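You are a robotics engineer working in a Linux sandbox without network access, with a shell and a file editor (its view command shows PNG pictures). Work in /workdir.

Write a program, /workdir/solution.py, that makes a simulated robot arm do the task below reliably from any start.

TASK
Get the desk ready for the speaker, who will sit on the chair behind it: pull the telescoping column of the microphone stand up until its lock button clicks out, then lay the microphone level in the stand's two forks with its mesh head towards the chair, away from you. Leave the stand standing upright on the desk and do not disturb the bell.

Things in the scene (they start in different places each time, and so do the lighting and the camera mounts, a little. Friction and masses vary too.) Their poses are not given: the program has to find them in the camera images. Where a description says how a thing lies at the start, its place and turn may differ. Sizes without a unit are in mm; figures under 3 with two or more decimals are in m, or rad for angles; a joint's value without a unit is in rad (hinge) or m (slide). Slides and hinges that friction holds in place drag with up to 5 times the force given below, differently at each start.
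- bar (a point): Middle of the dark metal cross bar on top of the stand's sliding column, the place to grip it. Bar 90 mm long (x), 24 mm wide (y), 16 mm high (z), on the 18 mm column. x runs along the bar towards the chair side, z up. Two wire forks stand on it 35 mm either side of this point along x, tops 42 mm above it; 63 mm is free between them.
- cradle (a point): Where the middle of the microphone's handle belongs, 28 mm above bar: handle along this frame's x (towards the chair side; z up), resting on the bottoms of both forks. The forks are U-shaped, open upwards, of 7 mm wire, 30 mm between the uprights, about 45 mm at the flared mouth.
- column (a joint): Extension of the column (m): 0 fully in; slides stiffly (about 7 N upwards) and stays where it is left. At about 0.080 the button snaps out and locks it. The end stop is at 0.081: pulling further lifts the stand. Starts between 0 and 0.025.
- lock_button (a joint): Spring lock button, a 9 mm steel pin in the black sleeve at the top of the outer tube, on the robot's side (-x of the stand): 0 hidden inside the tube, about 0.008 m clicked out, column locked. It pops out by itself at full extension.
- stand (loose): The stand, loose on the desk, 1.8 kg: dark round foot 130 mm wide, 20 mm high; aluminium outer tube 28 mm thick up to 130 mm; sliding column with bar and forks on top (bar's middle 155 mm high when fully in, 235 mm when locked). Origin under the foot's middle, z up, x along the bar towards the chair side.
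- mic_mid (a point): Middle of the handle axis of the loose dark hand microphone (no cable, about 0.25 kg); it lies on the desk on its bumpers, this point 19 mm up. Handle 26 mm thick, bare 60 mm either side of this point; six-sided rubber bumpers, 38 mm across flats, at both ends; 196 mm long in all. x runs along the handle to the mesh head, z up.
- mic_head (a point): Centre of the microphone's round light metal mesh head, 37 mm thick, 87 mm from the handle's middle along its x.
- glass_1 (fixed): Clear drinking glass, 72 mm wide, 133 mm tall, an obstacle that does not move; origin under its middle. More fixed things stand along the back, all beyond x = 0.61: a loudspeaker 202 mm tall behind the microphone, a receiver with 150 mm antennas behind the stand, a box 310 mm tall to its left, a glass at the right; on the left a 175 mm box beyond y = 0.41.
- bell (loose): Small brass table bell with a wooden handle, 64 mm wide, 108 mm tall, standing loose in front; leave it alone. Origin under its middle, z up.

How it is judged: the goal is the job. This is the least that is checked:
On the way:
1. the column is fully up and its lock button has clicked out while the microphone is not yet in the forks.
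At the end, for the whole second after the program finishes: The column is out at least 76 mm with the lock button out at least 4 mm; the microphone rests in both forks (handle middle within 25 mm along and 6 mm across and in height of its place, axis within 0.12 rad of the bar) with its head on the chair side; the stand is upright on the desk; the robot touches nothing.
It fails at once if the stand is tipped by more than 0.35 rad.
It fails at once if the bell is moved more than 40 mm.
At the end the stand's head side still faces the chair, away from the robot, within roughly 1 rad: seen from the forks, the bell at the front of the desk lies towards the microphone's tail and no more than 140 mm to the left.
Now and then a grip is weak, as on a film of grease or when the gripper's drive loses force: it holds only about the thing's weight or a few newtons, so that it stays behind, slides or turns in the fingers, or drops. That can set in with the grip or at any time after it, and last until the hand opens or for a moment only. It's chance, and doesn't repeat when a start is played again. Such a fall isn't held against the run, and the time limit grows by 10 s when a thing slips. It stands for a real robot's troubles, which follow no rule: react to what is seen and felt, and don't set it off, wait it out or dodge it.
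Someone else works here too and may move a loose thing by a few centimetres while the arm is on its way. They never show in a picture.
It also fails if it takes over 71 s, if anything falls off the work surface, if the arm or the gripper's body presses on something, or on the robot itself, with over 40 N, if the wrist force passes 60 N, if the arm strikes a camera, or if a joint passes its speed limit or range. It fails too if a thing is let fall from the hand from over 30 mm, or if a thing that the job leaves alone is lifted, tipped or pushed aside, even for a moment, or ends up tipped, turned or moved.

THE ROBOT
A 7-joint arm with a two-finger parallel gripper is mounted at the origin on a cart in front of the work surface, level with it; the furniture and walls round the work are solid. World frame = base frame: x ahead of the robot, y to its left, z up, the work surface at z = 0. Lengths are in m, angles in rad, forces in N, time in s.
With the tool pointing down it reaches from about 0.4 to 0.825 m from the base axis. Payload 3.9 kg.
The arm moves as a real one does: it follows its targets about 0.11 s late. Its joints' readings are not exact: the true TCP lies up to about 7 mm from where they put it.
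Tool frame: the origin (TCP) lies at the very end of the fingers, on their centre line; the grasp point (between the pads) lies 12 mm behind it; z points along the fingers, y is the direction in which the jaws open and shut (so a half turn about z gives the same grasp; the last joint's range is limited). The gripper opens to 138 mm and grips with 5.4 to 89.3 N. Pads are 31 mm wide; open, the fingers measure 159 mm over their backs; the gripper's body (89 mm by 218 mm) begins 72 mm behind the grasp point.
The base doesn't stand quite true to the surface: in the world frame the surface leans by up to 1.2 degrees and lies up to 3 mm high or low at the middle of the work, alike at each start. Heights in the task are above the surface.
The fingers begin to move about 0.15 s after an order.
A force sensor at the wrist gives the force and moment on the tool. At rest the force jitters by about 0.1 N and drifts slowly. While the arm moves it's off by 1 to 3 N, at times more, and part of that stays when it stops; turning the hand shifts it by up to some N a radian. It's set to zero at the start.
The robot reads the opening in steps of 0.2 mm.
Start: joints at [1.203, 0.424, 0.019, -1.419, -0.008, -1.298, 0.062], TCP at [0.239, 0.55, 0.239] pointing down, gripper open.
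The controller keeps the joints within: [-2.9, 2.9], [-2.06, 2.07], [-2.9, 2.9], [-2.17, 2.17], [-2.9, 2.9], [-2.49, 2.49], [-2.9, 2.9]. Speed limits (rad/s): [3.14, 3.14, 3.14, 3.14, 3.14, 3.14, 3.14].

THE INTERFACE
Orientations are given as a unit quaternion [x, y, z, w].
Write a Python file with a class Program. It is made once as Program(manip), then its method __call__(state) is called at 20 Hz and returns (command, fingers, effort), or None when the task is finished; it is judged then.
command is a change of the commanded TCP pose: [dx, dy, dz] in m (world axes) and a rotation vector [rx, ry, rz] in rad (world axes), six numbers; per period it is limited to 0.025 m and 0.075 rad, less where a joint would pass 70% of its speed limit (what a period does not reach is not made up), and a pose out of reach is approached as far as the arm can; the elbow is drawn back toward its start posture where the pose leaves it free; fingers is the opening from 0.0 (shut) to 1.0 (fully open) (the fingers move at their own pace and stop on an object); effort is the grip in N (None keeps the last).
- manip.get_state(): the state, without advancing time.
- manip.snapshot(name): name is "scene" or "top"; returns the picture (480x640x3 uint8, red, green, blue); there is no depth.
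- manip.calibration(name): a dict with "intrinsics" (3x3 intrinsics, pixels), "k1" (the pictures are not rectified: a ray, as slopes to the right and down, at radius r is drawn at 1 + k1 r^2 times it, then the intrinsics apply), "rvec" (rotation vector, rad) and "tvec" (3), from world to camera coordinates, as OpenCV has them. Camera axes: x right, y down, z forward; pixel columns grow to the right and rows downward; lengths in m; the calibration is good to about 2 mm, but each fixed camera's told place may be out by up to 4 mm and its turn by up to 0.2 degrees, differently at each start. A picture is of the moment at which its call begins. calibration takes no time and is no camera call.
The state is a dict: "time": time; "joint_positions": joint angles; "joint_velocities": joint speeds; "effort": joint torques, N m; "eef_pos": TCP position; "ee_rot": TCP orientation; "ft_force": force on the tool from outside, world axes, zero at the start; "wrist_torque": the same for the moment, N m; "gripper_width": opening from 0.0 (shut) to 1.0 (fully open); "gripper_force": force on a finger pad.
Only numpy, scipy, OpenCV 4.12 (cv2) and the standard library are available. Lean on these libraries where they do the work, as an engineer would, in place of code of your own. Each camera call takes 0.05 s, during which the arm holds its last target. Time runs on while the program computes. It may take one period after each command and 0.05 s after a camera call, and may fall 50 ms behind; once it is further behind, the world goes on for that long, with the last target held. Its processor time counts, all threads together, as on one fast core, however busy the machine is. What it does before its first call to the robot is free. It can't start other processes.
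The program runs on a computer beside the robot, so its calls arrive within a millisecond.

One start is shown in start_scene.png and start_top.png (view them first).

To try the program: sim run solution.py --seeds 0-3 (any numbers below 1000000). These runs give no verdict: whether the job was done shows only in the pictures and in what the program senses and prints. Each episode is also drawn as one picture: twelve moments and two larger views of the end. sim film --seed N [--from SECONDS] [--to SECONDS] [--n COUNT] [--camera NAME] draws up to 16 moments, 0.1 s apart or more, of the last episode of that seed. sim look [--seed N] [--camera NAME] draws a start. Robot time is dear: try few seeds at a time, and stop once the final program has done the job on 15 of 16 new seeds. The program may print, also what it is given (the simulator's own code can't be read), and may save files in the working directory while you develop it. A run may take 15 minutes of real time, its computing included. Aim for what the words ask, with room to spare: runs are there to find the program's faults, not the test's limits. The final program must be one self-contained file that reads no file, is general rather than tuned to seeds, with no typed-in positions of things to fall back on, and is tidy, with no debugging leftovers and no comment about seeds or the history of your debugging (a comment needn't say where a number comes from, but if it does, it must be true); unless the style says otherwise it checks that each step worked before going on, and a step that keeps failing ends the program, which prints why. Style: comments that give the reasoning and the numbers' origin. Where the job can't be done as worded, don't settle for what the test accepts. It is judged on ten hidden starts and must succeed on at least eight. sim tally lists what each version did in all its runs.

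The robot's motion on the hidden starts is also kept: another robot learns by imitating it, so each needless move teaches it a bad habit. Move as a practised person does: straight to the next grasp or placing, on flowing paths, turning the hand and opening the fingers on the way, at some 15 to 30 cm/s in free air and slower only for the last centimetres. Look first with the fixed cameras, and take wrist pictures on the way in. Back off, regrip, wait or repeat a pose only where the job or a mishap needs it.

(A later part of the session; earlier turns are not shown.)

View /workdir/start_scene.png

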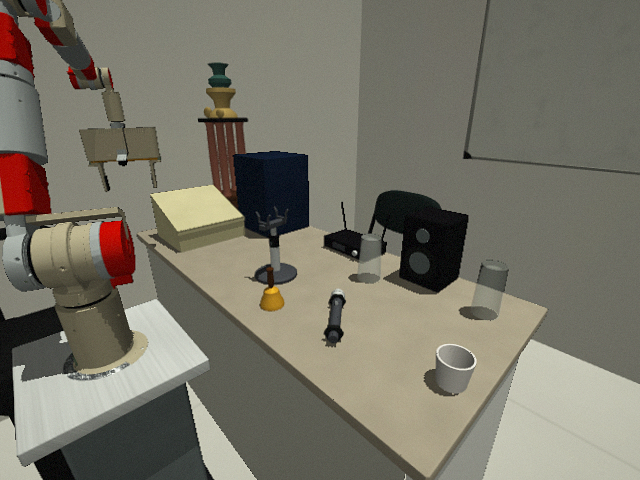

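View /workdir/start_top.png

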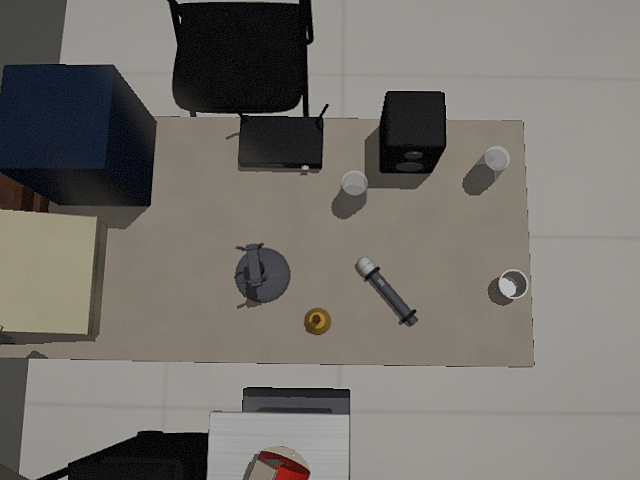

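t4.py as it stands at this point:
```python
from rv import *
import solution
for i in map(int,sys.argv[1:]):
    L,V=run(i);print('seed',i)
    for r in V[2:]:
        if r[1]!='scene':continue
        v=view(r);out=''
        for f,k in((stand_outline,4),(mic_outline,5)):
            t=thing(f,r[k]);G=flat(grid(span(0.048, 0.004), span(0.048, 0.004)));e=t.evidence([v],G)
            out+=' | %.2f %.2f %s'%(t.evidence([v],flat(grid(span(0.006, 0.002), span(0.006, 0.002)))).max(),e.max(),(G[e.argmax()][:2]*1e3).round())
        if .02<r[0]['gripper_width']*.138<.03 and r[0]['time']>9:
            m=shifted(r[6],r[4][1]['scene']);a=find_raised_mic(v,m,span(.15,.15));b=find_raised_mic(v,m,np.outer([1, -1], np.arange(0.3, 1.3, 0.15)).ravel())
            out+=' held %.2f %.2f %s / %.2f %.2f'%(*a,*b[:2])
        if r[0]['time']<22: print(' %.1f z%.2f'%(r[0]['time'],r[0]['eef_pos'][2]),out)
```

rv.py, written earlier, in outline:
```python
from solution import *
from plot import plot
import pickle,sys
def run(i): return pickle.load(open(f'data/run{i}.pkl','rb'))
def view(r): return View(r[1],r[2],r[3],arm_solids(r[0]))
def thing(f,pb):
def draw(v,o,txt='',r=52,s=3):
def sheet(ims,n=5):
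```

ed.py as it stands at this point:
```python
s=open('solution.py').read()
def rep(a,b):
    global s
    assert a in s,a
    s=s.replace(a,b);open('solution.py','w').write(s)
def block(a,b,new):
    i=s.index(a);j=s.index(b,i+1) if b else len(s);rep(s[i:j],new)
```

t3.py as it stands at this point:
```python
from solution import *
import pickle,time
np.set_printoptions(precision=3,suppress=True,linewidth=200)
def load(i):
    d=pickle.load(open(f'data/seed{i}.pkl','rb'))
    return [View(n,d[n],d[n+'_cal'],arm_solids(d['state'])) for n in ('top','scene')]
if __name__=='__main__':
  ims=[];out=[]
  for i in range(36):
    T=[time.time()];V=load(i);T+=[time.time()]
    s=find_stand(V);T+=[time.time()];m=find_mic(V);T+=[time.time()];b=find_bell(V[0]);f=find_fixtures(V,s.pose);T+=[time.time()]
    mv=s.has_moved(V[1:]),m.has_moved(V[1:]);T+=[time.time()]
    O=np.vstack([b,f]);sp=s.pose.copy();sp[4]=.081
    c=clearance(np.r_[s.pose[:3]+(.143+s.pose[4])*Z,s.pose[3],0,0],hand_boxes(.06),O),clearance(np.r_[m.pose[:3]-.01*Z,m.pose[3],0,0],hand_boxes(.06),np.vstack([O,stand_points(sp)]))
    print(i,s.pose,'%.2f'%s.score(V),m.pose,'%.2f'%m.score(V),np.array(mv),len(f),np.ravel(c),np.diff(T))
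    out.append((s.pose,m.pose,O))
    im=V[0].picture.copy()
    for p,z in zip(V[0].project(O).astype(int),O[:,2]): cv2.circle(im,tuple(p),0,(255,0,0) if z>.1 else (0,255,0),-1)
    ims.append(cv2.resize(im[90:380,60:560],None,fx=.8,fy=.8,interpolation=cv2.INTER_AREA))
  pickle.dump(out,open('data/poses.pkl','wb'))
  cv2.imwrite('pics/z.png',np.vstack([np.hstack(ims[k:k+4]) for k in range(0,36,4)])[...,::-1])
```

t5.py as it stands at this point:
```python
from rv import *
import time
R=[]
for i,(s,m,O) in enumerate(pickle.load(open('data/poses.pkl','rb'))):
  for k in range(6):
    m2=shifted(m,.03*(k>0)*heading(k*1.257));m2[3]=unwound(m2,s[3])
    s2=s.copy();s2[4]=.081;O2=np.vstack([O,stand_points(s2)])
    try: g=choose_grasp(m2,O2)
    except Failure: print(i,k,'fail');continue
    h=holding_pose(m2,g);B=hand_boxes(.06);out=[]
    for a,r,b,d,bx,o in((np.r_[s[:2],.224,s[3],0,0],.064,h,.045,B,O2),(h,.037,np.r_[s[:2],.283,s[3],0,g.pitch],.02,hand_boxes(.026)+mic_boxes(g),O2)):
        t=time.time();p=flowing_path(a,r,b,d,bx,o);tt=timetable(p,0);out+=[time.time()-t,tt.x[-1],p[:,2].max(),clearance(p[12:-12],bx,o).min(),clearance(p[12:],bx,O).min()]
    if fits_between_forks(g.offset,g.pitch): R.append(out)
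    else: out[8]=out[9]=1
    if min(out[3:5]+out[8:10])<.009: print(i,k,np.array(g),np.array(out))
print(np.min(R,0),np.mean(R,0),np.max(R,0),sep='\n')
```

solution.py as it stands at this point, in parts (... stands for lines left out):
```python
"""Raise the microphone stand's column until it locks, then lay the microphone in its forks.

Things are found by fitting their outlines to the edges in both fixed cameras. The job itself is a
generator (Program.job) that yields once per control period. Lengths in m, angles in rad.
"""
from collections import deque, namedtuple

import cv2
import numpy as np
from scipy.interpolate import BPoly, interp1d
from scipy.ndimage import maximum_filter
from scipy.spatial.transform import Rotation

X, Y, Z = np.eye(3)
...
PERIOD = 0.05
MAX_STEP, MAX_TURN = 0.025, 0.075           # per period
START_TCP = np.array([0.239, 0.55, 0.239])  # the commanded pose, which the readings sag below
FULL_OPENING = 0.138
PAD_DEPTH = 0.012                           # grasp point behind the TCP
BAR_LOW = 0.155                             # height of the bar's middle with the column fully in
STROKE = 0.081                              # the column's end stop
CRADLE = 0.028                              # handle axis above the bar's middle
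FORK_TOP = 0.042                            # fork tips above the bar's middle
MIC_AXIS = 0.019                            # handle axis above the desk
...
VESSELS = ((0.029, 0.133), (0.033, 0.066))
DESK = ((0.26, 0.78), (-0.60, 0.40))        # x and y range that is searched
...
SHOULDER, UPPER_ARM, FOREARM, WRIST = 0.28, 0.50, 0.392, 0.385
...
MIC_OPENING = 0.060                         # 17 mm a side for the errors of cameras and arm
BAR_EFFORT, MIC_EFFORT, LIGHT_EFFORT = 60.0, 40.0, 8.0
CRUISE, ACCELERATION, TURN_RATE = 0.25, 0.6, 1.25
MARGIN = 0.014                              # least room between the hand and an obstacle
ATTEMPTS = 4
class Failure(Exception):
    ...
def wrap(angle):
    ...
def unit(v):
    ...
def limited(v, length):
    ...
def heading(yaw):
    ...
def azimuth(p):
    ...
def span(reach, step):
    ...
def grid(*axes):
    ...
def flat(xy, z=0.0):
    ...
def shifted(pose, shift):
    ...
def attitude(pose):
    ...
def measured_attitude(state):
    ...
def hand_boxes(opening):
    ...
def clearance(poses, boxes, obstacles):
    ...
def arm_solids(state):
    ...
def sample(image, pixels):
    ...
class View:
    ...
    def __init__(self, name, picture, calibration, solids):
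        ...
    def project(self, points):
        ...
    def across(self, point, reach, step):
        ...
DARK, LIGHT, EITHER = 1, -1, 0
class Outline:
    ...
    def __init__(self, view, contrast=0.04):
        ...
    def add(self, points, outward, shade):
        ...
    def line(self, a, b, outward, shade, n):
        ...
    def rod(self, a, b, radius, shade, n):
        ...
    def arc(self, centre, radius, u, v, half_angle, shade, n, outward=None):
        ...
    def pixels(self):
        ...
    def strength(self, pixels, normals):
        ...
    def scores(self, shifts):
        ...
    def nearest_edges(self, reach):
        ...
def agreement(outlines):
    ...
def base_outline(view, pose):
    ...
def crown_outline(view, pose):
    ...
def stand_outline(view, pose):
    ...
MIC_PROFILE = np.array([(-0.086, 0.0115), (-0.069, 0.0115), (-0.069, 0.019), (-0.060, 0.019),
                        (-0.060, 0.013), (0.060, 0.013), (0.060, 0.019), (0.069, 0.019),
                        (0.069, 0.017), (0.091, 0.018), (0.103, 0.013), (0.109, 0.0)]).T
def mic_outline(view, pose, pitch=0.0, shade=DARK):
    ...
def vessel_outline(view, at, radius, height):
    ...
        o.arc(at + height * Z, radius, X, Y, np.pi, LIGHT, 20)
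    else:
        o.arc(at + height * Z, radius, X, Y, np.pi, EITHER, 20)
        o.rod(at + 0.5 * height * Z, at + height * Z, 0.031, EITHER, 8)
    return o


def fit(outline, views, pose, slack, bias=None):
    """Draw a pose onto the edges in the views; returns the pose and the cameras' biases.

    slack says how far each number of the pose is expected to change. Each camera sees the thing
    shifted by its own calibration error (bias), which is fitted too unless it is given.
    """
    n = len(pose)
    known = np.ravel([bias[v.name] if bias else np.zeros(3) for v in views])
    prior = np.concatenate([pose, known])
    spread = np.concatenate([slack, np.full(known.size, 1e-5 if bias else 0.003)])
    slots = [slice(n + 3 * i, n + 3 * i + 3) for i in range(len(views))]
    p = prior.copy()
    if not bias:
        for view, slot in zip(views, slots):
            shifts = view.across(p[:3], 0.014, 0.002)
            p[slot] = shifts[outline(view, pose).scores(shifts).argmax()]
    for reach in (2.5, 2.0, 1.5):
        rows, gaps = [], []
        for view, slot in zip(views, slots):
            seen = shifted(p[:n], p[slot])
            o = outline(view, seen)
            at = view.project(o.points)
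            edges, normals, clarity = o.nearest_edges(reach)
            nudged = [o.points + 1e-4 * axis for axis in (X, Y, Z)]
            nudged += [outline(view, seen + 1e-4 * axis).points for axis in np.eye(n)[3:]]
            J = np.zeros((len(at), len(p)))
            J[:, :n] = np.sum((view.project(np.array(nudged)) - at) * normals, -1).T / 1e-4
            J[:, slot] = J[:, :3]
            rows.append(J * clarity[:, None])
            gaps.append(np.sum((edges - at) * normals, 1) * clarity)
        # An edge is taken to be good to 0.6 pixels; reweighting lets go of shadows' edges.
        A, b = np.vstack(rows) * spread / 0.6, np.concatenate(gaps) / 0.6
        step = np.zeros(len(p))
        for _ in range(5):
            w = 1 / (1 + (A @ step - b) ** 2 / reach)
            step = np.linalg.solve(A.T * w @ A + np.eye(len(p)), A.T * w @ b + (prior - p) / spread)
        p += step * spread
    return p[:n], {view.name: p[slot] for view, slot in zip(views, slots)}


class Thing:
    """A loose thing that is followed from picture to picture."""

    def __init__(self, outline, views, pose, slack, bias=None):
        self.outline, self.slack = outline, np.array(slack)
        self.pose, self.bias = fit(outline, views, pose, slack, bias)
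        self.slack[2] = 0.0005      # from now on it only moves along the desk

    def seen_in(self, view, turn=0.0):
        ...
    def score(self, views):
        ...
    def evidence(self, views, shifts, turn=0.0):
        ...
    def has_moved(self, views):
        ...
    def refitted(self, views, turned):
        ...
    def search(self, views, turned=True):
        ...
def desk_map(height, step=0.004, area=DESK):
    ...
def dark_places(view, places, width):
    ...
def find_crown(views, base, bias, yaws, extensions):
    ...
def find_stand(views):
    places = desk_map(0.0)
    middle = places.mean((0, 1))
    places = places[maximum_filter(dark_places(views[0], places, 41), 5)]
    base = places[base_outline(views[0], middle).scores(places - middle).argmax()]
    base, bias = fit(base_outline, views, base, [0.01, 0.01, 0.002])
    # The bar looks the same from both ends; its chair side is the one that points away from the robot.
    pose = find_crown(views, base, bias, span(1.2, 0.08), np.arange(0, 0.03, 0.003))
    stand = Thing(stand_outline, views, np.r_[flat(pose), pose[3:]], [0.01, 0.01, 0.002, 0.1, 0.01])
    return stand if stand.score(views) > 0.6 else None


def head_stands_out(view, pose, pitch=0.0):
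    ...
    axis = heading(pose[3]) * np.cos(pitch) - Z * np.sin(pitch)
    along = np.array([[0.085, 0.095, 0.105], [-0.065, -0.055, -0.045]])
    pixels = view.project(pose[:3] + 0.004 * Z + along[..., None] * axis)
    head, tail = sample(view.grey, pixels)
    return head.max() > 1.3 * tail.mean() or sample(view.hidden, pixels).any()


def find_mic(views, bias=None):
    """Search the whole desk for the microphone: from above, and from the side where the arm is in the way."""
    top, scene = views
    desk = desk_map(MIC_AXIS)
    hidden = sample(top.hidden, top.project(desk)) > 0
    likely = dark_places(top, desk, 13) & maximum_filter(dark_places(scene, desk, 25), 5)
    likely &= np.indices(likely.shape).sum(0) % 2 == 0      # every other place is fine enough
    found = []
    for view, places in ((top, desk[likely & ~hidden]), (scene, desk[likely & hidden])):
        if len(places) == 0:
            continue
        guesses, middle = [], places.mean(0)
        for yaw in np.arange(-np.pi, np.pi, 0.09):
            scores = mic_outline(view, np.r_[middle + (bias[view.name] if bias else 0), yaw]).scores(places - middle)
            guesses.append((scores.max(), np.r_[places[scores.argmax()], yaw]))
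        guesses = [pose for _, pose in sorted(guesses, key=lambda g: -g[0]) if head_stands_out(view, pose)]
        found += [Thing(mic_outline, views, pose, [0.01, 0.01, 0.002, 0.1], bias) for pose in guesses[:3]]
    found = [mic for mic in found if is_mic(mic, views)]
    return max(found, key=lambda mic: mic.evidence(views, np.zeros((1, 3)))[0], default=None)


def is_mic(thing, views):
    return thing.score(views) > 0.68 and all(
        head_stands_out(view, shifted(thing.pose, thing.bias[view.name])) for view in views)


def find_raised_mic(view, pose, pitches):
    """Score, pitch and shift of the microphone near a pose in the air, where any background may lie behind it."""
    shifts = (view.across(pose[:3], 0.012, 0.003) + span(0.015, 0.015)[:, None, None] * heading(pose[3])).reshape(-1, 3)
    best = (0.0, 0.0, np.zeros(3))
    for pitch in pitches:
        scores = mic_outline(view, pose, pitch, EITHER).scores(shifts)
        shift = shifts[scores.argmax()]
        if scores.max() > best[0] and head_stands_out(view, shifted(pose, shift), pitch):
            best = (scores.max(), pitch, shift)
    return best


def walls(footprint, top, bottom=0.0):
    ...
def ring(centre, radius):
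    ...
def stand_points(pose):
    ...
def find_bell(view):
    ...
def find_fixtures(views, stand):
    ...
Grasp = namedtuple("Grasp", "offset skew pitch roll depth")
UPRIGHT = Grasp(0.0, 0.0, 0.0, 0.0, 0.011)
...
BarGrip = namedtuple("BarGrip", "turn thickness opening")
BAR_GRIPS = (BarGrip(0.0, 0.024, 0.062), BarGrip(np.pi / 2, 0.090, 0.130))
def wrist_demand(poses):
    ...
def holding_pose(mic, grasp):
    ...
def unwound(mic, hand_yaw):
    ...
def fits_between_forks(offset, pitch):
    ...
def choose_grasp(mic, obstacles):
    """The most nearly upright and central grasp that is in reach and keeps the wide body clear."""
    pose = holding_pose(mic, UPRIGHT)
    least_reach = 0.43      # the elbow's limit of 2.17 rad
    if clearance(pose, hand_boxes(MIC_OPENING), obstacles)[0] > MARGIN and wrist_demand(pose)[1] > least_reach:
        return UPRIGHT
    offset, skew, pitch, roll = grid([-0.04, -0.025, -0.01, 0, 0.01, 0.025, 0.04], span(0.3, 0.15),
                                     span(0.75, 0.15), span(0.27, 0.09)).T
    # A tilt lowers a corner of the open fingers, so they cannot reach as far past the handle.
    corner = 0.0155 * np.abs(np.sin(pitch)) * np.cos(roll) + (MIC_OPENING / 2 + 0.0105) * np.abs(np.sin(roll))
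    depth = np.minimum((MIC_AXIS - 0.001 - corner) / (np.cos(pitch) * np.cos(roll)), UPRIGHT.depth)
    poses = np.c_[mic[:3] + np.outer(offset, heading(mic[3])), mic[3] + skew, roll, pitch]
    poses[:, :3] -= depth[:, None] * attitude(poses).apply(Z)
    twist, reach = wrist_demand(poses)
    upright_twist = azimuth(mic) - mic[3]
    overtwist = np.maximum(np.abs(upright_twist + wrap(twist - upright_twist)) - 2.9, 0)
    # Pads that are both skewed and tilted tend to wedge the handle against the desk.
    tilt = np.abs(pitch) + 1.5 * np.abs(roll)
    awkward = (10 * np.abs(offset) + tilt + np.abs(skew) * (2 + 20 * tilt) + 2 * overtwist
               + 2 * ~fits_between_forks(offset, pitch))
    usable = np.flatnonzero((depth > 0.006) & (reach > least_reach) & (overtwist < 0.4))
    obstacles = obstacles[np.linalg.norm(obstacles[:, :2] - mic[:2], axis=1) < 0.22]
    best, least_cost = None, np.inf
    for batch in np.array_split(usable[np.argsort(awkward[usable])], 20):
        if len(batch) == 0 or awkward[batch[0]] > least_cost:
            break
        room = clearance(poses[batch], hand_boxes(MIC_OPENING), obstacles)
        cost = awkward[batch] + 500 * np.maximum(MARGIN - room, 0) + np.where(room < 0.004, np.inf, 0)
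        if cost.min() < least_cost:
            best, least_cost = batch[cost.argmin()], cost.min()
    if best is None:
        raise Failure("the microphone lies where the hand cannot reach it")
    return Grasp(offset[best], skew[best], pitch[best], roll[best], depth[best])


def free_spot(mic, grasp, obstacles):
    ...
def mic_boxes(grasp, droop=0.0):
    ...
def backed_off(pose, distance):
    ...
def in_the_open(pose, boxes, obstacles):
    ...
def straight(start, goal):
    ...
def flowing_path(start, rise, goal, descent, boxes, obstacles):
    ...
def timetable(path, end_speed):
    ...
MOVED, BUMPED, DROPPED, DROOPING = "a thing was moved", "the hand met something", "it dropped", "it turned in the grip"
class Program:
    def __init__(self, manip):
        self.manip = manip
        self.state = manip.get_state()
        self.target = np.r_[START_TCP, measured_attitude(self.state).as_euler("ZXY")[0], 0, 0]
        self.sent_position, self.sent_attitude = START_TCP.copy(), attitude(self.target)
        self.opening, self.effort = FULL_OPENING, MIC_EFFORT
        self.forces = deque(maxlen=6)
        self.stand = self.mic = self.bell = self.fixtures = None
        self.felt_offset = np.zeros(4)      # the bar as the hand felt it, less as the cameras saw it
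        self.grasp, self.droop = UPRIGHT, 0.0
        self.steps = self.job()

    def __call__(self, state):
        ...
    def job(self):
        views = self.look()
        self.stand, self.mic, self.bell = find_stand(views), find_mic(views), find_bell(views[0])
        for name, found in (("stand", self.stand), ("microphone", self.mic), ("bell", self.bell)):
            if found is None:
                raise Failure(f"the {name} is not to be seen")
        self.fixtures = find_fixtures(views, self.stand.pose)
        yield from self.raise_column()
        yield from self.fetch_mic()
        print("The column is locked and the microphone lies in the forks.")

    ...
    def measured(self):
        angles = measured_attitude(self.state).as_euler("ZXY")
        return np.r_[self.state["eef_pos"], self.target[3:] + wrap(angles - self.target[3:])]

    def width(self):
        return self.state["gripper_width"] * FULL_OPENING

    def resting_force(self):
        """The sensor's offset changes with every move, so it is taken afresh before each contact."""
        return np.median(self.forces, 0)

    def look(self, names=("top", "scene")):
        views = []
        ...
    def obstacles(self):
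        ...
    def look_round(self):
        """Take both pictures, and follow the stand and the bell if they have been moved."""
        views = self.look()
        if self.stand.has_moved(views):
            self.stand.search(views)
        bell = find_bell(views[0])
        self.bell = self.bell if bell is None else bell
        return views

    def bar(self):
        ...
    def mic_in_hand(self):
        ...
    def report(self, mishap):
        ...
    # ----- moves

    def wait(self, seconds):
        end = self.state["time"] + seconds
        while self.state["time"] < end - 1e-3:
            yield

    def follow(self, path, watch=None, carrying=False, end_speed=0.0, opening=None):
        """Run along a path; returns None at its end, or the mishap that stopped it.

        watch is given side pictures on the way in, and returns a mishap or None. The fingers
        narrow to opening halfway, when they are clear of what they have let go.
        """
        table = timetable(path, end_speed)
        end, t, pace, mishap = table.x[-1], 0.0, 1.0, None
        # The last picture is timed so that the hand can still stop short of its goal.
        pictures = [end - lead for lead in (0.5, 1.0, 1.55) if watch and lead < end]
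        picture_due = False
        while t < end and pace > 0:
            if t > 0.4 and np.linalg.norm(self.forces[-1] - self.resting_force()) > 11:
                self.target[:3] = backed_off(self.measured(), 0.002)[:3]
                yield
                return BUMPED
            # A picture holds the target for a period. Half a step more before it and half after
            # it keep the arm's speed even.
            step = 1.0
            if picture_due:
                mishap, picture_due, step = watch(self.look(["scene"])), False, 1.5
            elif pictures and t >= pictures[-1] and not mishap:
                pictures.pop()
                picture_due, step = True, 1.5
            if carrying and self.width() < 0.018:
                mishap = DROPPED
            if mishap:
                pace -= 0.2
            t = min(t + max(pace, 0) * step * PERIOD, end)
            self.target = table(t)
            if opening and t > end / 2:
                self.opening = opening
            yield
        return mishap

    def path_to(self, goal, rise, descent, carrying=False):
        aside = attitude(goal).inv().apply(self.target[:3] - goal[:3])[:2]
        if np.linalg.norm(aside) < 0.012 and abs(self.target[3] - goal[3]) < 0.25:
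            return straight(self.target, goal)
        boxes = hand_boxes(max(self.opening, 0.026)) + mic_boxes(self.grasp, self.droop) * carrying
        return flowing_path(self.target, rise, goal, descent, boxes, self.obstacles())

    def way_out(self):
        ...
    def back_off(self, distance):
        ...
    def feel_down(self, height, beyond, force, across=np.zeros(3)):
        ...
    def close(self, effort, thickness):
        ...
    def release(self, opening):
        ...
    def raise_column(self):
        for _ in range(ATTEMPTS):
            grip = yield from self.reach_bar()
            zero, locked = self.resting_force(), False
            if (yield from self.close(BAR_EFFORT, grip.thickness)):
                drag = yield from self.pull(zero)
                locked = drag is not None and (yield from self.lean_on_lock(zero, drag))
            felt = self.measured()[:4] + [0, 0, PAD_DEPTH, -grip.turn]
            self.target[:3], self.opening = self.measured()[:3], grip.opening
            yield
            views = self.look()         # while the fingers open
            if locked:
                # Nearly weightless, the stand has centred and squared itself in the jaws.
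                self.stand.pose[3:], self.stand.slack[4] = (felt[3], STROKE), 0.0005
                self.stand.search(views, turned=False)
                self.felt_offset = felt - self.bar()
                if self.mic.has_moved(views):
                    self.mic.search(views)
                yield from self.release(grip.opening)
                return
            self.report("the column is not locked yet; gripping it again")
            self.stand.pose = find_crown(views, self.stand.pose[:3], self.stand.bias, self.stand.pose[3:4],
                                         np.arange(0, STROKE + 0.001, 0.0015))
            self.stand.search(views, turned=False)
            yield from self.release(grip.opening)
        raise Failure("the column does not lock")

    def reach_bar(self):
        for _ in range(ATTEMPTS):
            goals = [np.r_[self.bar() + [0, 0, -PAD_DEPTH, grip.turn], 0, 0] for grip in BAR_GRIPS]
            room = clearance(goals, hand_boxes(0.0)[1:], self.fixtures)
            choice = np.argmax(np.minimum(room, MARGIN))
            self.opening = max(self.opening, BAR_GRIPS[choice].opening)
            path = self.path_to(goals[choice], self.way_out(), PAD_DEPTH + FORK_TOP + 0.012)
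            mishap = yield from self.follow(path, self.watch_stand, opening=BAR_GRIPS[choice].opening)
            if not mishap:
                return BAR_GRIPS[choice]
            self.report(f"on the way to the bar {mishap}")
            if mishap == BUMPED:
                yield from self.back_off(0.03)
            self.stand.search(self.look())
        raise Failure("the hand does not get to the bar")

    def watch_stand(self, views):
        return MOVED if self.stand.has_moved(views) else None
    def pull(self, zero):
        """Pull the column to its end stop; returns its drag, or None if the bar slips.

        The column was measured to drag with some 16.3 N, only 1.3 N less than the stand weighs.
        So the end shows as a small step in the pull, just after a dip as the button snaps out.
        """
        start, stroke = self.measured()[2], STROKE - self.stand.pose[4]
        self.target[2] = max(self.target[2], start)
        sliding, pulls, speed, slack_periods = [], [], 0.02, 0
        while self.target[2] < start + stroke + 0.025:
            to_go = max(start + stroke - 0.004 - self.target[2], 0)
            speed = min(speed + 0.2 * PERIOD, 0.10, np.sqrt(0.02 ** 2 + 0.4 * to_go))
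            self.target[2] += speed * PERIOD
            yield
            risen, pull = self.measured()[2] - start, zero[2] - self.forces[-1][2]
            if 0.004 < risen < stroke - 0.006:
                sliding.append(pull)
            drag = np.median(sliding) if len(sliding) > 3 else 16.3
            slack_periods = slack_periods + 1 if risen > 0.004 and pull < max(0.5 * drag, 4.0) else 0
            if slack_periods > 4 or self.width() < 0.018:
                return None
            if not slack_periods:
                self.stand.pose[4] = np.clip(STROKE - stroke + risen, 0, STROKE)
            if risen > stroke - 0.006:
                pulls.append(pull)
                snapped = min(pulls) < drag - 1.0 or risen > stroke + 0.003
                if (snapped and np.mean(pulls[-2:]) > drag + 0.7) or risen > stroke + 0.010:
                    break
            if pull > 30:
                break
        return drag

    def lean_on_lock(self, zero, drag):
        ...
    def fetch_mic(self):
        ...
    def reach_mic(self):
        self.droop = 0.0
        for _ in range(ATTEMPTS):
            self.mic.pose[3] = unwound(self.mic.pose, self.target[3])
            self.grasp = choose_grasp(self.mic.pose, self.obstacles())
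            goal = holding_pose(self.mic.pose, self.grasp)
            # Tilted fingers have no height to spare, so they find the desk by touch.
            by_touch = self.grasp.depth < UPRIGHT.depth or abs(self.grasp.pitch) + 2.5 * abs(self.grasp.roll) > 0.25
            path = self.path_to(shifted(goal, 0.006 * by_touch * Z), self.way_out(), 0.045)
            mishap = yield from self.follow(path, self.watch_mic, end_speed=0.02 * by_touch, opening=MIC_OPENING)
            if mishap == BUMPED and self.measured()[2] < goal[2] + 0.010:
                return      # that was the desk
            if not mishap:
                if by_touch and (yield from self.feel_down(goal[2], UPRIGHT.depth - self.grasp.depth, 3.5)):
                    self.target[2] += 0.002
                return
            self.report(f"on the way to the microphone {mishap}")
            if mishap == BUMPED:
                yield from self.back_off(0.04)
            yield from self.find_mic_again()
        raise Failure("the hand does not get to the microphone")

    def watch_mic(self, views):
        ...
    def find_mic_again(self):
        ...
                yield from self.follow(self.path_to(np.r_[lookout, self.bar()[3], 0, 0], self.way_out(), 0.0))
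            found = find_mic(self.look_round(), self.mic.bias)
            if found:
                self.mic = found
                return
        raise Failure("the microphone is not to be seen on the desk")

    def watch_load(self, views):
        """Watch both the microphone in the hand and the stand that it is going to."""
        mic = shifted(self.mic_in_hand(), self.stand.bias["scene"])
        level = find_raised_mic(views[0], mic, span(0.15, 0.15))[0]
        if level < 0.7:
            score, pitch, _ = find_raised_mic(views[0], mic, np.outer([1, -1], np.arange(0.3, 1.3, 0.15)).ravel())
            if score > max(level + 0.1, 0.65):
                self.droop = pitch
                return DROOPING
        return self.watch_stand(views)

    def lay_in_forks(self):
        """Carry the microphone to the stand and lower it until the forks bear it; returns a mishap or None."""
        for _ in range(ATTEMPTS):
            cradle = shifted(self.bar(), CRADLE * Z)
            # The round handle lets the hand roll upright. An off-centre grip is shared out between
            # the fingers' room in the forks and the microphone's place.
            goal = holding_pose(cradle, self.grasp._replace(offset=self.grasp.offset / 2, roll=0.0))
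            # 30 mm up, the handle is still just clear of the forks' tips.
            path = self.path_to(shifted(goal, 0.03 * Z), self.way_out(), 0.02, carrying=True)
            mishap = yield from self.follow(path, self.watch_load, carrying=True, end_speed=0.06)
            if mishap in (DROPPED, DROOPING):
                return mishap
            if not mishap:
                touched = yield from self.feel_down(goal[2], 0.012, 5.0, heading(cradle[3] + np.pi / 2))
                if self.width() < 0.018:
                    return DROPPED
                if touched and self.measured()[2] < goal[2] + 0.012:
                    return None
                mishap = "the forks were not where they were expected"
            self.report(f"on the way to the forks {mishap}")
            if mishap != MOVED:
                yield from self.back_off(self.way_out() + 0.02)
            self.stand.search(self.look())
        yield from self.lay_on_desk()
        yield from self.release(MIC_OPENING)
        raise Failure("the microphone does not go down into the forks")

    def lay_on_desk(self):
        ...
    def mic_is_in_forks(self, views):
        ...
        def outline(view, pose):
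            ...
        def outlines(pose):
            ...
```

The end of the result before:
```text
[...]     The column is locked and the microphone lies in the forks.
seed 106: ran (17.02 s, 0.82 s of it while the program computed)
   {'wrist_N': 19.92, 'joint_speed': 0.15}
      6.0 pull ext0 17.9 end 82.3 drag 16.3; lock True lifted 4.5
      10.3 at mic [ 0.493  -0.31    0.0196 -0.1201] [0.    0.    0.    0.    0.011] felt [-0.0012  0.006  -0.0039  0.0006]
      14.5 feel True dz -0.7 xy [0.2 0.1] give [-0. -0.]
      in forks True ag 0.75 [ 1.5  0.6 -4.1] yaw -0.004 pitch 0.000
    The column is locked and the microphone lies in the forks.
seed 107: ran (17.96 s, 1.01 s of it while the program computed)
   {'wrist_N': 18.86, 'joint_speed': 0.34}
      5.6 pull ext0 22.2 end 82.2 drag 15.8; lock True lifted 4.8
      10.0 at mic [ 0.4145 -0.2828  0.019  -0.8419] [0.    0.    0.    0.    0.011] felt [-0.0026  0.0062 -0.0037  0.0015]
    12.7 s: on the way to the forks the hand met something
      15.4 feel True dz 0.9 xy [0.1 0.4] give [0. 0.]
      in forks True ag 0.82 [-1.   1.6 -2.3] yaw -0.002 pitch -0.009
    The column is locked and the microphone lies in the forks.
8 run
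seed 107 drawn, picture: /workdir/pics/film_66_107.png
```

```bash
cd /workdir; export OMP_NUM_THREADS=1; python3 t4.py 100 104 | grep -E "held|seed| (9|10|11|17)\."; python3 - <<'E'
from rv import *
plots([100,104,107],9,19)
ims=[]
for i,f,k,a,b in((100,mic_outline,5,6,7),(100,mic_outline,5,9,11.6),(100,mic_outline,5,15,17.5)):
    for r in run(i)[1]:
        if a<r[0]['time']<b and (r[1]=='scene' or a==6): v=view(r);t=thing(f,r[k]);o=t.seen_in(v);o.points=o.points[o.shown];o.outward=o.outward[o.shown];ims.append(draw(v,o,'%d %.1f %.2f'%(i,r[0]['time'],t.score([v]))))
for r in run(104)[1]:
    if 12<r[0]['time']<17: v=view(r);ims.append(draw(v,mic_outline(v,r[6]),'104 %.1f'%r[0]['time']))
sheet(ims)
E
```

View /workdir/pics/z.png

View /workdir/pics/p.png

```text
seed 100
 9.3 z0.15  | 0.66 0.66 [ 0. -4.] | 0.78 0.81 [20. 16.]
 9.7 z0.11  | 0.67 0.67 [-4. -4.] | 0.75 0.83 [20. 16.]
 10.1 z0.11  | 0.68 0.67 [0. 0.] | 0.71 0.82 [20. 16.]
 10.5 z0.08  | 0.68 0.68 [ -8. -12.] | 0.75 0.82 [16. 16.]
 11.1 z0.06  | 0.69 0.68 [ -8. -12.] | 0.75 0.80 [16. 16.]
 11.5 z0.03  | 0.70 0.70 [-4. -4.] | 0.66 0.68 [16. 16.]
 17.3 z0.02  | 0.82 0.82 [0. 0.] | 0.73 0.72 [0. 0.]
 20.5 z0.24  | 0.82 0.82 [0. 0.] | 0.03 0.12 [ 8. 40.] held 0.62 0.15 [0.013 0.009 0.003] / 0.60 0.30
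 21.0 z0.29  | 0.82 0.82 [0. 0.] | 0.03 0.06 [-44.  48.] held 0.64 0.00 [ 0.005 -0.004 -0.   ] / 0.56 -0.75
 21.5 z0.32  | 0.83 0.83 [0. 0.] | 0.02 0.04 [-32. -48.] held 0.79 0.00 [ 0.005 -0.003  0.003] / 0.51 -0.30
seed 104
 10.1 z0.15  | 0.81 0.81 [0. 0.] | 0.93 0.93 [4. 0.]
 10.6 z0.10  | 0.81 0.81 [0. 0.] | 0.97 0.96 [4. 0.]
 11.1 z0.05  | 0.82 0.82 [0. 0.] | 0.93 0.92 [4. 0.]
 14.4 z0.25  | 0.82 0.81 [0. 0.] | 0.03 0.07 [ 0. 44.] held 0.61 -0.15 [-0.008 -0.01   0.012] / 0.72 0.45
 21.3 z0.18  | 0.70 0.69 [4. 4.] | 0.11 0.44 [24. 48.] held 0.72 0.00 [ 0.003 -0.002  0.002] / 0.59 0.30
 21.9 z0.28  | 0.78 0.78 [0. 0.] | 0.09 0.19 [40. 32.] held 0.74 0.00 [ 0.007 -0.006 -0.001] / 0.56 0.30
```

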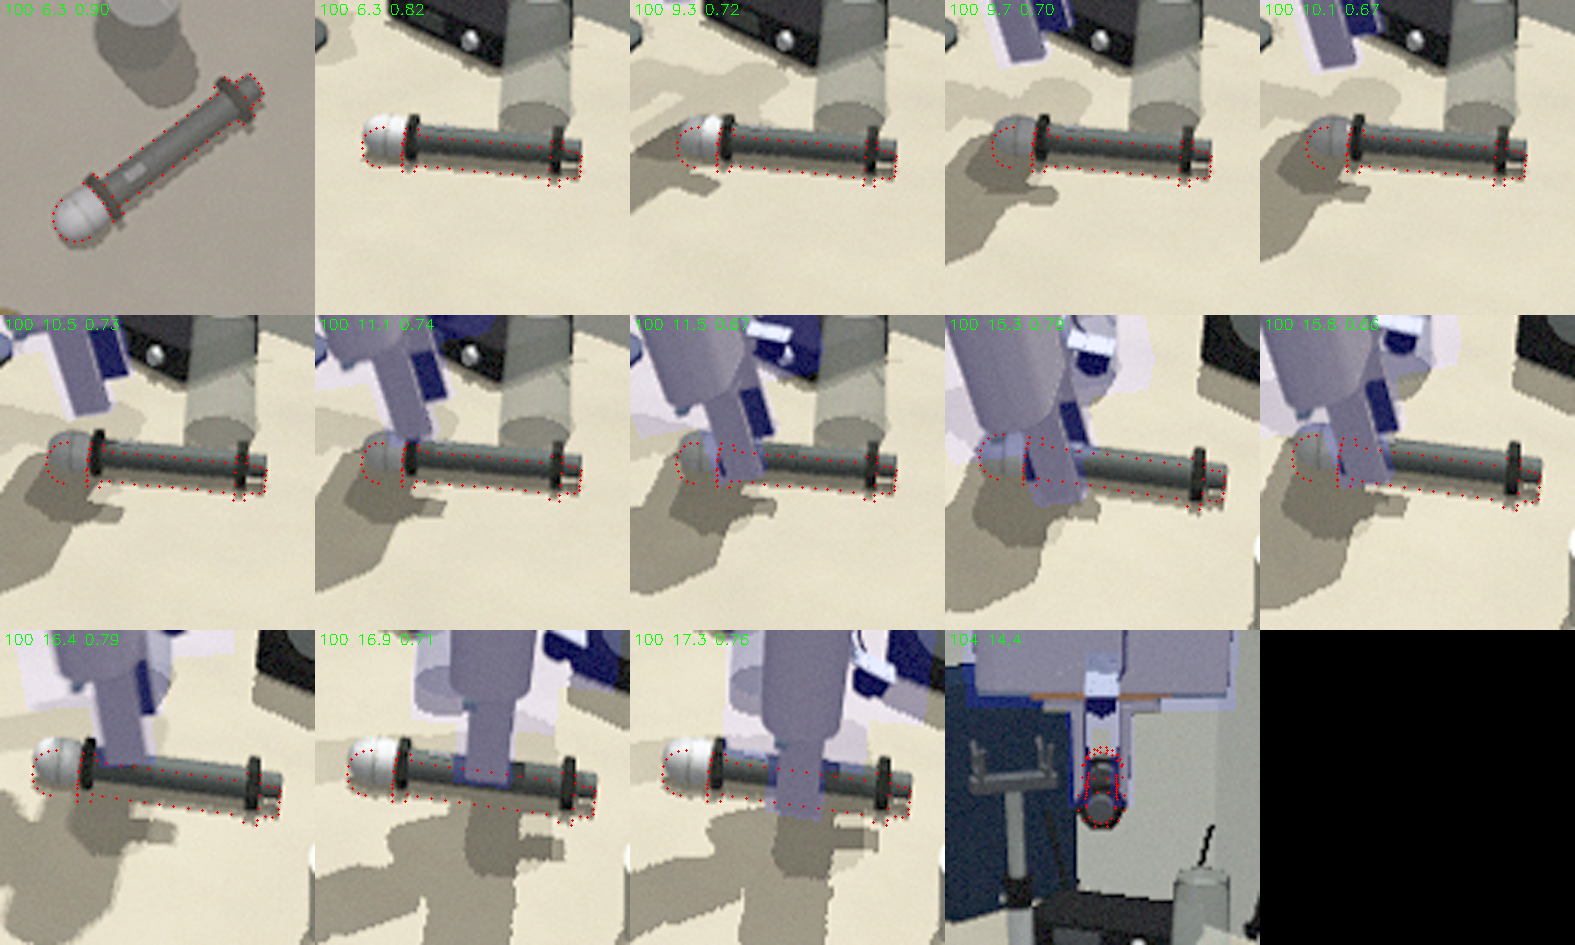

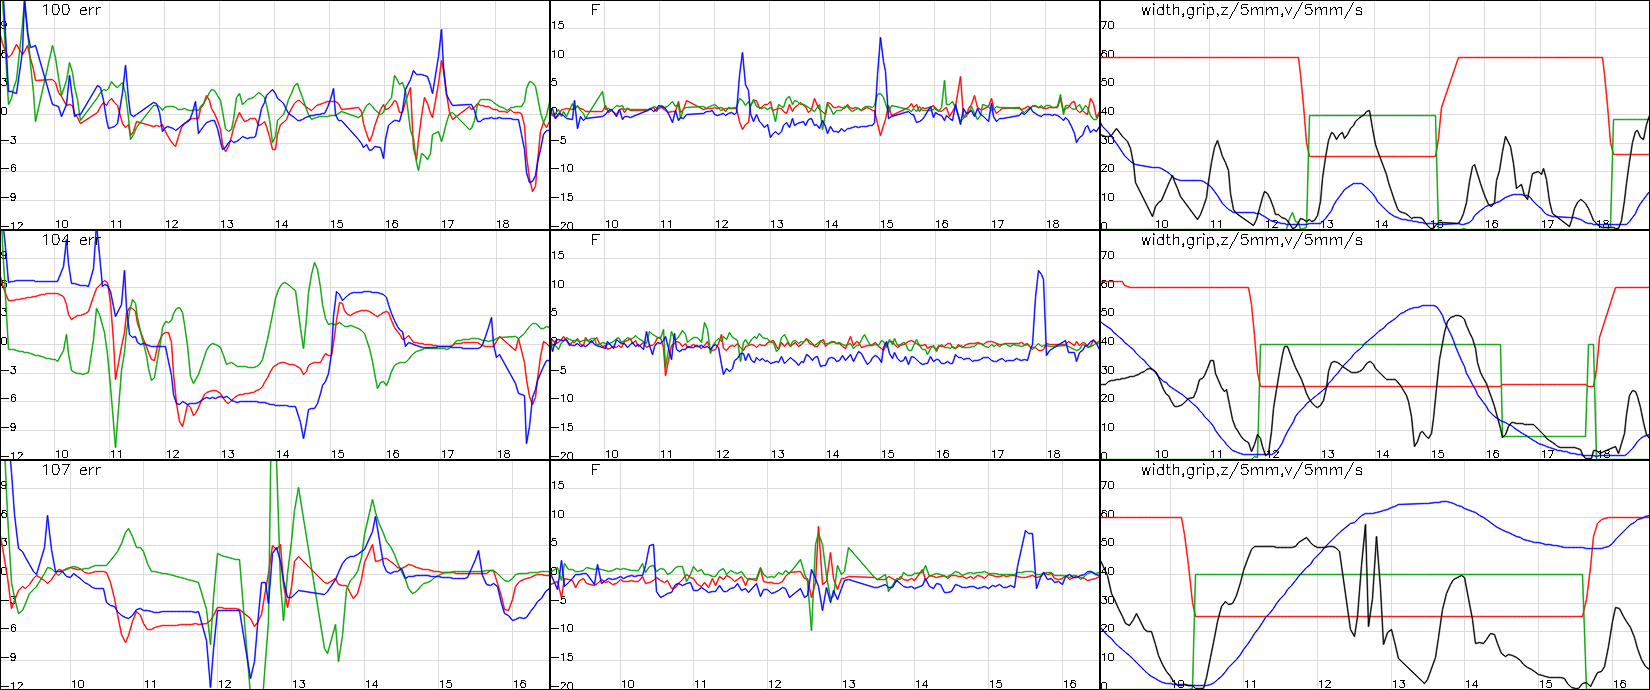

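```bash
cd /workdir; export OMP_NUM_THREADS=1; python3 - <<'E'
from ed import *
rep('''def fit(outline, views, pose, slack, bias=None):''','''def fit(outline, views, pose, slack, bias, doubt=0.0):''')
rep('''shifted by its own calibration error (bias), which is fitted too unless it is given.''','''shifted by its own calibration error (bias), which is fitted too if it may be out by doubt.''')
rep("np.ravel([bias[v.name] if bias else np.zeros(3) for v in views])","np.ravel([bias[view.name] for view in views])")
rep("1e-5 if bias else 0.003","0.003 if doubt else 1e-5")
block("    if not bias:\n","    for reach in",'''    if doubt:
        for view, slot in zip(views, slots):
            shifts = view.across(p[:3], doubt, doubt / 7)
            p[slot] += shifts[outline(view, shifted(pose, p[slot])).scores(shifts).argmax()]
''')
rep("pose, slack, bias=None):","pose, slack, bias, doubt):");rep("fit(outline, views, pose, slack, bias)\n","fit(outline, views, pose, slack, bias, doubt)\n")
rep("fit(base_outline, views, base, [0.01, 0.01, 0.002])","fit(base_outline, views, base, [0.01, 0.01, 0.002], {v.name: np.zeros(3) for v in views}, 0.014)")
rep("np.r_[flat(pose), pose[3:]], [0.01, 0.01, 0.002, 0.1, 0.01])","pose, [0.01, 0.01, 0.002, 0.1, 0.01], bias, 0.005)")
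block("def find_mic(","def is_mic",'''def find_mic(views, bias):
    """Search the whole desk for the microphone: from above, and from the side where the arm is in the way.

    The cameras' biases start from those known, which keeps the side view off the handle's shadow.
    """
    top, scene = views
    desk = desk_map(MIC_AXIS)
    hidden = sample(top.hidden, top.project(desk)) > 0
    likely = dark_places(top, desk, 13) & maximum_filter(dark_places(scene, desk, 25), 5)
    likely &= np.indices(likely.shape).sum(0) % 2 == 0      # every other place is fine enough
    found, slack = [], [0.01, 0.01, 0.002, 0.1]
    for view, places, doubt in ((top, desk[likely & ~hidden], 0.004), (scene, desk[likely & hidden], 0.0)):
        if len(places) == 0:
            continue
        guesses, middle = [], places.mean(0)
        for yaw in np.arange(-np.pi, np.pi, 0.09):
            scores = mic_outline(view, np.r_[middle + bias[view.name], yaw]).scores(places - middle)
            guesses.append((scores.max(), np.r_[places[scores.argmax()], yaw]))
        guesses = [pose for _, pose in sorted(guesses, key=lambda g: -g[0]) if head_stands_out(view, pose)]
        for guess in guesses[:3]:
            pose = fit(mic_outline, [view], guess, [0.01, 0.01, 0.0005, 0.1], bias)[0]
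            found.append(Thing(mic_outline, views, pose, slack, bias, doubt))
    found = [mic for mic in found if is_mic(mic, views)]
    return max(found, key=lambda mic: mic.evidence(views, np.zeros((1, 3)))[0], default=None)


''')
block("        self.stand, self.mic, self.bell = find_stand","        for name, found",'''        self.backdrop = views[1]
        self.stand, self.bell = find_stand(views), find_bell(views[0])
        self.mic = self.stand and find_mic(views, self.stand.bias)
''')
rep("self.bell = self.fixtures = None","self.bell = self.fixtures = self.backdrop = None")
block("def find_raised_mic","def walls",'''def pitch_scores(view, backdrop, pose, pitches):
    """How well the held microphone fits with each pitch; edges that the backdrop has too do not count."""
    changed = cv2.dilate(cv2.absdiff(view.grey, backdrop.grey), None) > 10
    view = copy(view)
    view.slope = cv2.copyTo(view.slope, (changed | (view.hidden > 0)).astype(np.uint8))
    shifts = view.across(pose[:3], 0.012, 0.003)
    return np.array([mic_outline(view, pose, pitch, EITHER).scores(shifts).max() for pitch in pitches])


def find_droop(view, backdrop, pose):
    """How far the microphone has turned head down in the grip; 0 unless that is plain to see."""
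    pitches = span(1.2, 0.2)
    scores = pitch_scores(view, backdrop, pose, pitches)
    level = scores[np.abs(pitches) < 0.3].max()
    # End on it is a mere hexagon, which a bumper matches at any pitch.
    axes = np.outer(np.cos(pitches), heading(pose[3])) - np.outer(np.sin(pitches), Z)
    scores[np.abs(axes @ unit(view.eye - pose[:3])) > 0.94] = 0
    return pitches[scores.argmax()] if scores.max() > max(level + 0.12, 0.55) else 0.0


''')
rep("from collections import deque, namedtuple\n","from collections import deque, namedtuple\nfrom copy import copy\n")
block("    def watch_load","    def lay_in_forks",'''    def watch_grip(self, views):
        self.droop = find_droop(views[-1], self.backdrop, shifted(self.mic_in_hand(), self.stand.bias["scene"]))
        return DROOPING if self.droop else None

''')
block("    def follow(","    def path_to",'''    def follow(self, path, watches=(), carrying=False, end_speed=0.0, opening=None):
        """Run along a path; returns None at its end, or the mishap that stopped it.

        The watches are given side pictures on the way in, and return a mishap or None. The
        fingers narrow to opening halfway, when they are clear of what they have let go.
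        """
        table = timetable(path, end_speed)
        end, t, pace, mishap = table.x[-1], 0.0, 1.0, None
        # The last picture is timed so that the hand can still stop short of its goal.
        pictures = [end - lead for lead in (0.5, 1.0, 1.55) if watches and lead < end]
        picture_due, views, pending = False, None, []
        while t < end and pace > 0:
            if t > 0.4 and self.bumped():
                self.target[:3] = backed_off(self.measured(), 0.002)[:3]
                yield
                return BUMPED
            # A picture holds the target for a period. Half a step more before it and half after
            # it keep the arm's speed even.
            step = 1.0
            if picture_due:
                picture_due, views, pending, step = False, self.look(["scene"]), list(watches), 1.5
            elif pictures and t >= pictures[-1] and not mishap:
                pictures.pop()
                picture_due, step = True, 1.5
            if pending and not mishap:      # one a period, so that the computing keeps up
                mishap = pending.pop(0)(views)
            if carrying and self.is_empty():
                mishap = DROPPED
            if mishap:
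                pace -= 0.2
            t = min(t + max(pace, 0) * step * PERIOD, end)
            self.target = table(t)
            if opening and t > end / 2:
                self.opening = opening
            yield
        return mishap

''')
rep("self.follow(path, self.watch_stand,","self.follow(path, [self.watch_stand],");rep("self.follow(path, self.watch_mic,","self.follow(path, [self.watch_mic],")
rep("self.follow(path, self.watch_load,","self.follow(path, [self.watch_grip, self.watch_stand],")
rep("self.width() < 0.018","self.is_empty()")
rep("    def resting_force(",'''    def is_empty(self):
        return self.width() < 0.018     # both bar and handle are thicker

    def bumped(self):
        """A jerk of the arm can show as 10 N for one reading; a contact lasts, or is harder."""
        jumps = np.linalg.norm(np.array(self.forces)[-2:] - self.resting_force(), axis=1)
        return jumps.min() > 9 or jumps.max() > 16

    def resting_force(''')
rep("""            self.stand.search(self.look())
        yield from self.lay_on_desk()
        yield from self.release(MIC_OPENING)
        raise Failure("the microphone does not go down into the forks")
""","""            views = self.look()
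            self.stand.search(views)
            if self.watch_grip(views) or (mishap != MOVED and attempt > 0):
                break
        return DROOPING     # seen or not, that is the likeliest reason, and a new grip cures it
""")
rep('''        for _ in range(ATTEMPTS):
            cradle =''','''        for attempt in range(ATTEMPTS):
            cradle =''')
rep("""        room = clearance(poses[batch], hand_boxes(MIC_OPENING), obstacles)
""","""        way_in = np.pad(attitude(poses[batch]).apply(Z), ((0, 0), (0, 3)))
        room = np.min([clearance(poses[batch] + back * way_in, hand_boxes(MIC_OPENING), obstacles)
                       for back in (0, 0.025, 0.05)], 0)
""")
E
python3 - <<'E'
from rv import *
from t3 import load
import time
old=pickle.load(open('data/poses.pkl','rb'));B=[];D=[];S=[]
for i in list(range(36))+list(range(100,108)):
    V=load(i) if i<99 else [view(r) for r in run(i)[1][:2]]
    s=find_stand(V);m=find_mic(V,s.bias);S.append([t.score([v]) for t in (s,m) for v in V]+[m.has_moved(V[1:]),s.pose[2],m.pose[2]])
    if i<99:D.append(np.r_[s.pose-old[i][0],m.pose-old[i][1]])
    if i==100: print(m.pose,m.bias,S[-1])
print(np.min(S,0),np.max(S,0),np.abs(D).max(0),np.abs(D).argmax(0),sep='\n')
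for i in [0,1,2,3,6,13,19,27]+list(range(100,108)):
    V=run(i)[1];bg=view(V[1]);o=''
    for r in V:
        if r[1]=='scene' and .02<r[0]['gripper_width']*.138<.03 and r[0]['time']>9:
            v=view(r);m=shifted(r[6],r[4][1]['scene']);t=time.time();d=find_droop(v,bg,m);t=time.time()-t;sc=pitch_scores(v,bg,m,span(1.2,.2))
            o+=' | %.1f L%.2f .4:%.2f far%.2f'%(d,sc[5:8].max(),sc[[4,8]].max(),sc[[0,1,2,3,9,10,11,12]].max())
    print(i,o,'%.3f'%t)
E
python3 t5.py
```

```text
[ 0.52  -0.187  0.017  2.186] {'top': array([-0.   , -0.001, -0.   ]), 'scene': array([ 0.   ,  0.001, -0.004])} [np.float64(0.8942102701245518), np.float64(0.7969300737983025), np.float64(0.9385174510998675), np.float64(0.9030532292231318), np.False_, np.float64(0.0002925148320649837), np.float64(0.016962333255324917)]
[ 0.765  0.704  0.846  0.775  0.    -0.003  0.017]
[0.9   0.865 0.982 0.956 0.    0.001 0.021]
[0.001 0.002 0.001 0.02  0.004 0.002 0.001 0.001 0.011]
[16 16  5 16 16 27  9 19  9]
0  | 0.0 L0.70 .4:0.42 far0.38 | 0.0 L0.67 .4:0.32 far0.47 | 0.0 L0.80 .4:0.34 far0.40 0.012
1  | 0.0 L0.69 .4:0.38 far0.45 | 0.0 L0.63 .4:0.44 far0.49 | 0.0 L0.64 .4:0.44 far0.51 0.013
2  | 0.0 L0.66 .4:0.38 far0.35 | 0.0 L0.71 .4:0.37 far0.47 | 0.0 L0.71 .4:0.34 far0.39 0.012
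3  | 0.0 L0.70 .4:0.70 far0.60 | 0.0 L0.77 .4:0.47 far0.51 | 0.0 L0.73 .4:0.33 far0.41 0.013
6  | 0.0 L0.78 .4:0.41 far0.35 | 0.0 L0.60 .4:0.40 far0.45 | 0.0 L0.67 .4:0.28 far0.42 0.011
13  | 0.0 L0.67 .4:0.38 far0.38 | 0.0 L0.67 .4:0.43 far0.48 | 0.0 L0.66 .4:0.31 far0.41 0.012
19  | 0.0 L0.69 .4:0.44 far0.41 | 0.0 L0.84 .4:0.42 far0.42 | 0.0 L0.88 .4:0.30 far0.36 0.012
27  | 0.0 L0.71 .4:0.47 far0.40 | 0.0 L0.67 .4:0.38 far0.45 | 0.0 L0.66 .4:0.28 far0.38 0.012
100  | 0.0 L0.61 .4:0.47 far0.38 | 0.0 L0.59 .4:0.39 far0.47 | 0.0 L0.75 .4:0.31 far0.38 0.012
101  | 0.0 L0.60 .4:0.53 far0.51 | 0.0 L0.54 .4:0.40 far0.50 | 0.0 L0.63 .4:0.37 far0.47 0.011
102  | 0.0 L0.78 .4:0.38 far0.46 | 0.0 L0.76 .4:0.42 far0.41 | 0.0 L0.79 .4:0.33 far0.44 0.013
103  | 0.0 L0.70 .4:0.59 far0.50 | 0.0 L0.56 .4:0.45 far0.43 | 0.0 L0.62 .4:0.41 far0.51 0.011
104  | 0.0 L0.71 .4:0.71 far0.63 | 0.0 L0.70 .4:0.35 far0.41 | 0.0 L0.69 .4:0.36 far0.45 | 0.0 L0.82 .4:0.32 far0.37 0.012
105  | 0.0 L0.74 .4:0.46 far0.43 | 0.0 L0.69 .4:0.43 far0.45 | 0.0 L0.60 .4:0.32 far0.44 0.011
106  | 0.0 L0.79 .4:0.43 far0.47 | 0.0 L0.70 .4:0.36 far0.47 | 0.0 L0.66 .4:0.27 far0.46 0.011
107  | 0.0 L0.74 .4:0.39 far0.37 | 0.0 L0.66 .4:0.42 far0.44 | 0.0 L0.71 .4:0.33 far0.48 | 0.0 L0.69 .4:0.32 far0.49 | 0.0 L0.68 .4:0.33 far0.51 0.011
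0 5 [0.01  0.    0.    0.    0.011] [0.01  3.472 0.346 0.01  0.021 0.013 3.209 0.324 0.004 0.004]
1 5 [0.    0.    0.    0.    0.011] [0.01  3.321 0.322 0.01  0.071 0.005 3.501 0.324 0.004 0.004]
6 1 [-0.04   0.    -0.6   -0.09   0.007] [0.015 3.652 0.398 0.    0.008 0.024 2.767 0.33  1.    1.   ]
19 1 [0.01  0.    0.3   0.    0.011] [0.006 3.623 0.318 0.01  0.022 0.037 3.415 0.368 0.008 0.024]
26 1 [-0.01   0.    -0.3    0.     0.011] [0.004 3.176 0.308 0.01  0.015 0.006 2.981 0.327 0.007 0.036]
27 1 fail
27 4 [-0.01  -0.3    0.    -0.27   0.007] [0.006 4.297 0.323 0.01  0.008 0.007 3.872 0.324 0.01  0.029]
27 5 fail
33 1 [0.    0.    0.    0.    0.011] [0.012 3.938 0.305 0.01  0.045 0.009 4.012 0.328 0.008 0.008]
[0.004 2.853 0.3   0.01  0.008 0.003 2.577 0.311 0.004 0.004]
[0.007 3.745 0.316 0.01  0.05  0.012 3.501 0.329 0.014 0.044]
[0.016 5.839 0.382 0.01  0.108 0.061 5.253 0.437 0.014 0.091]
```

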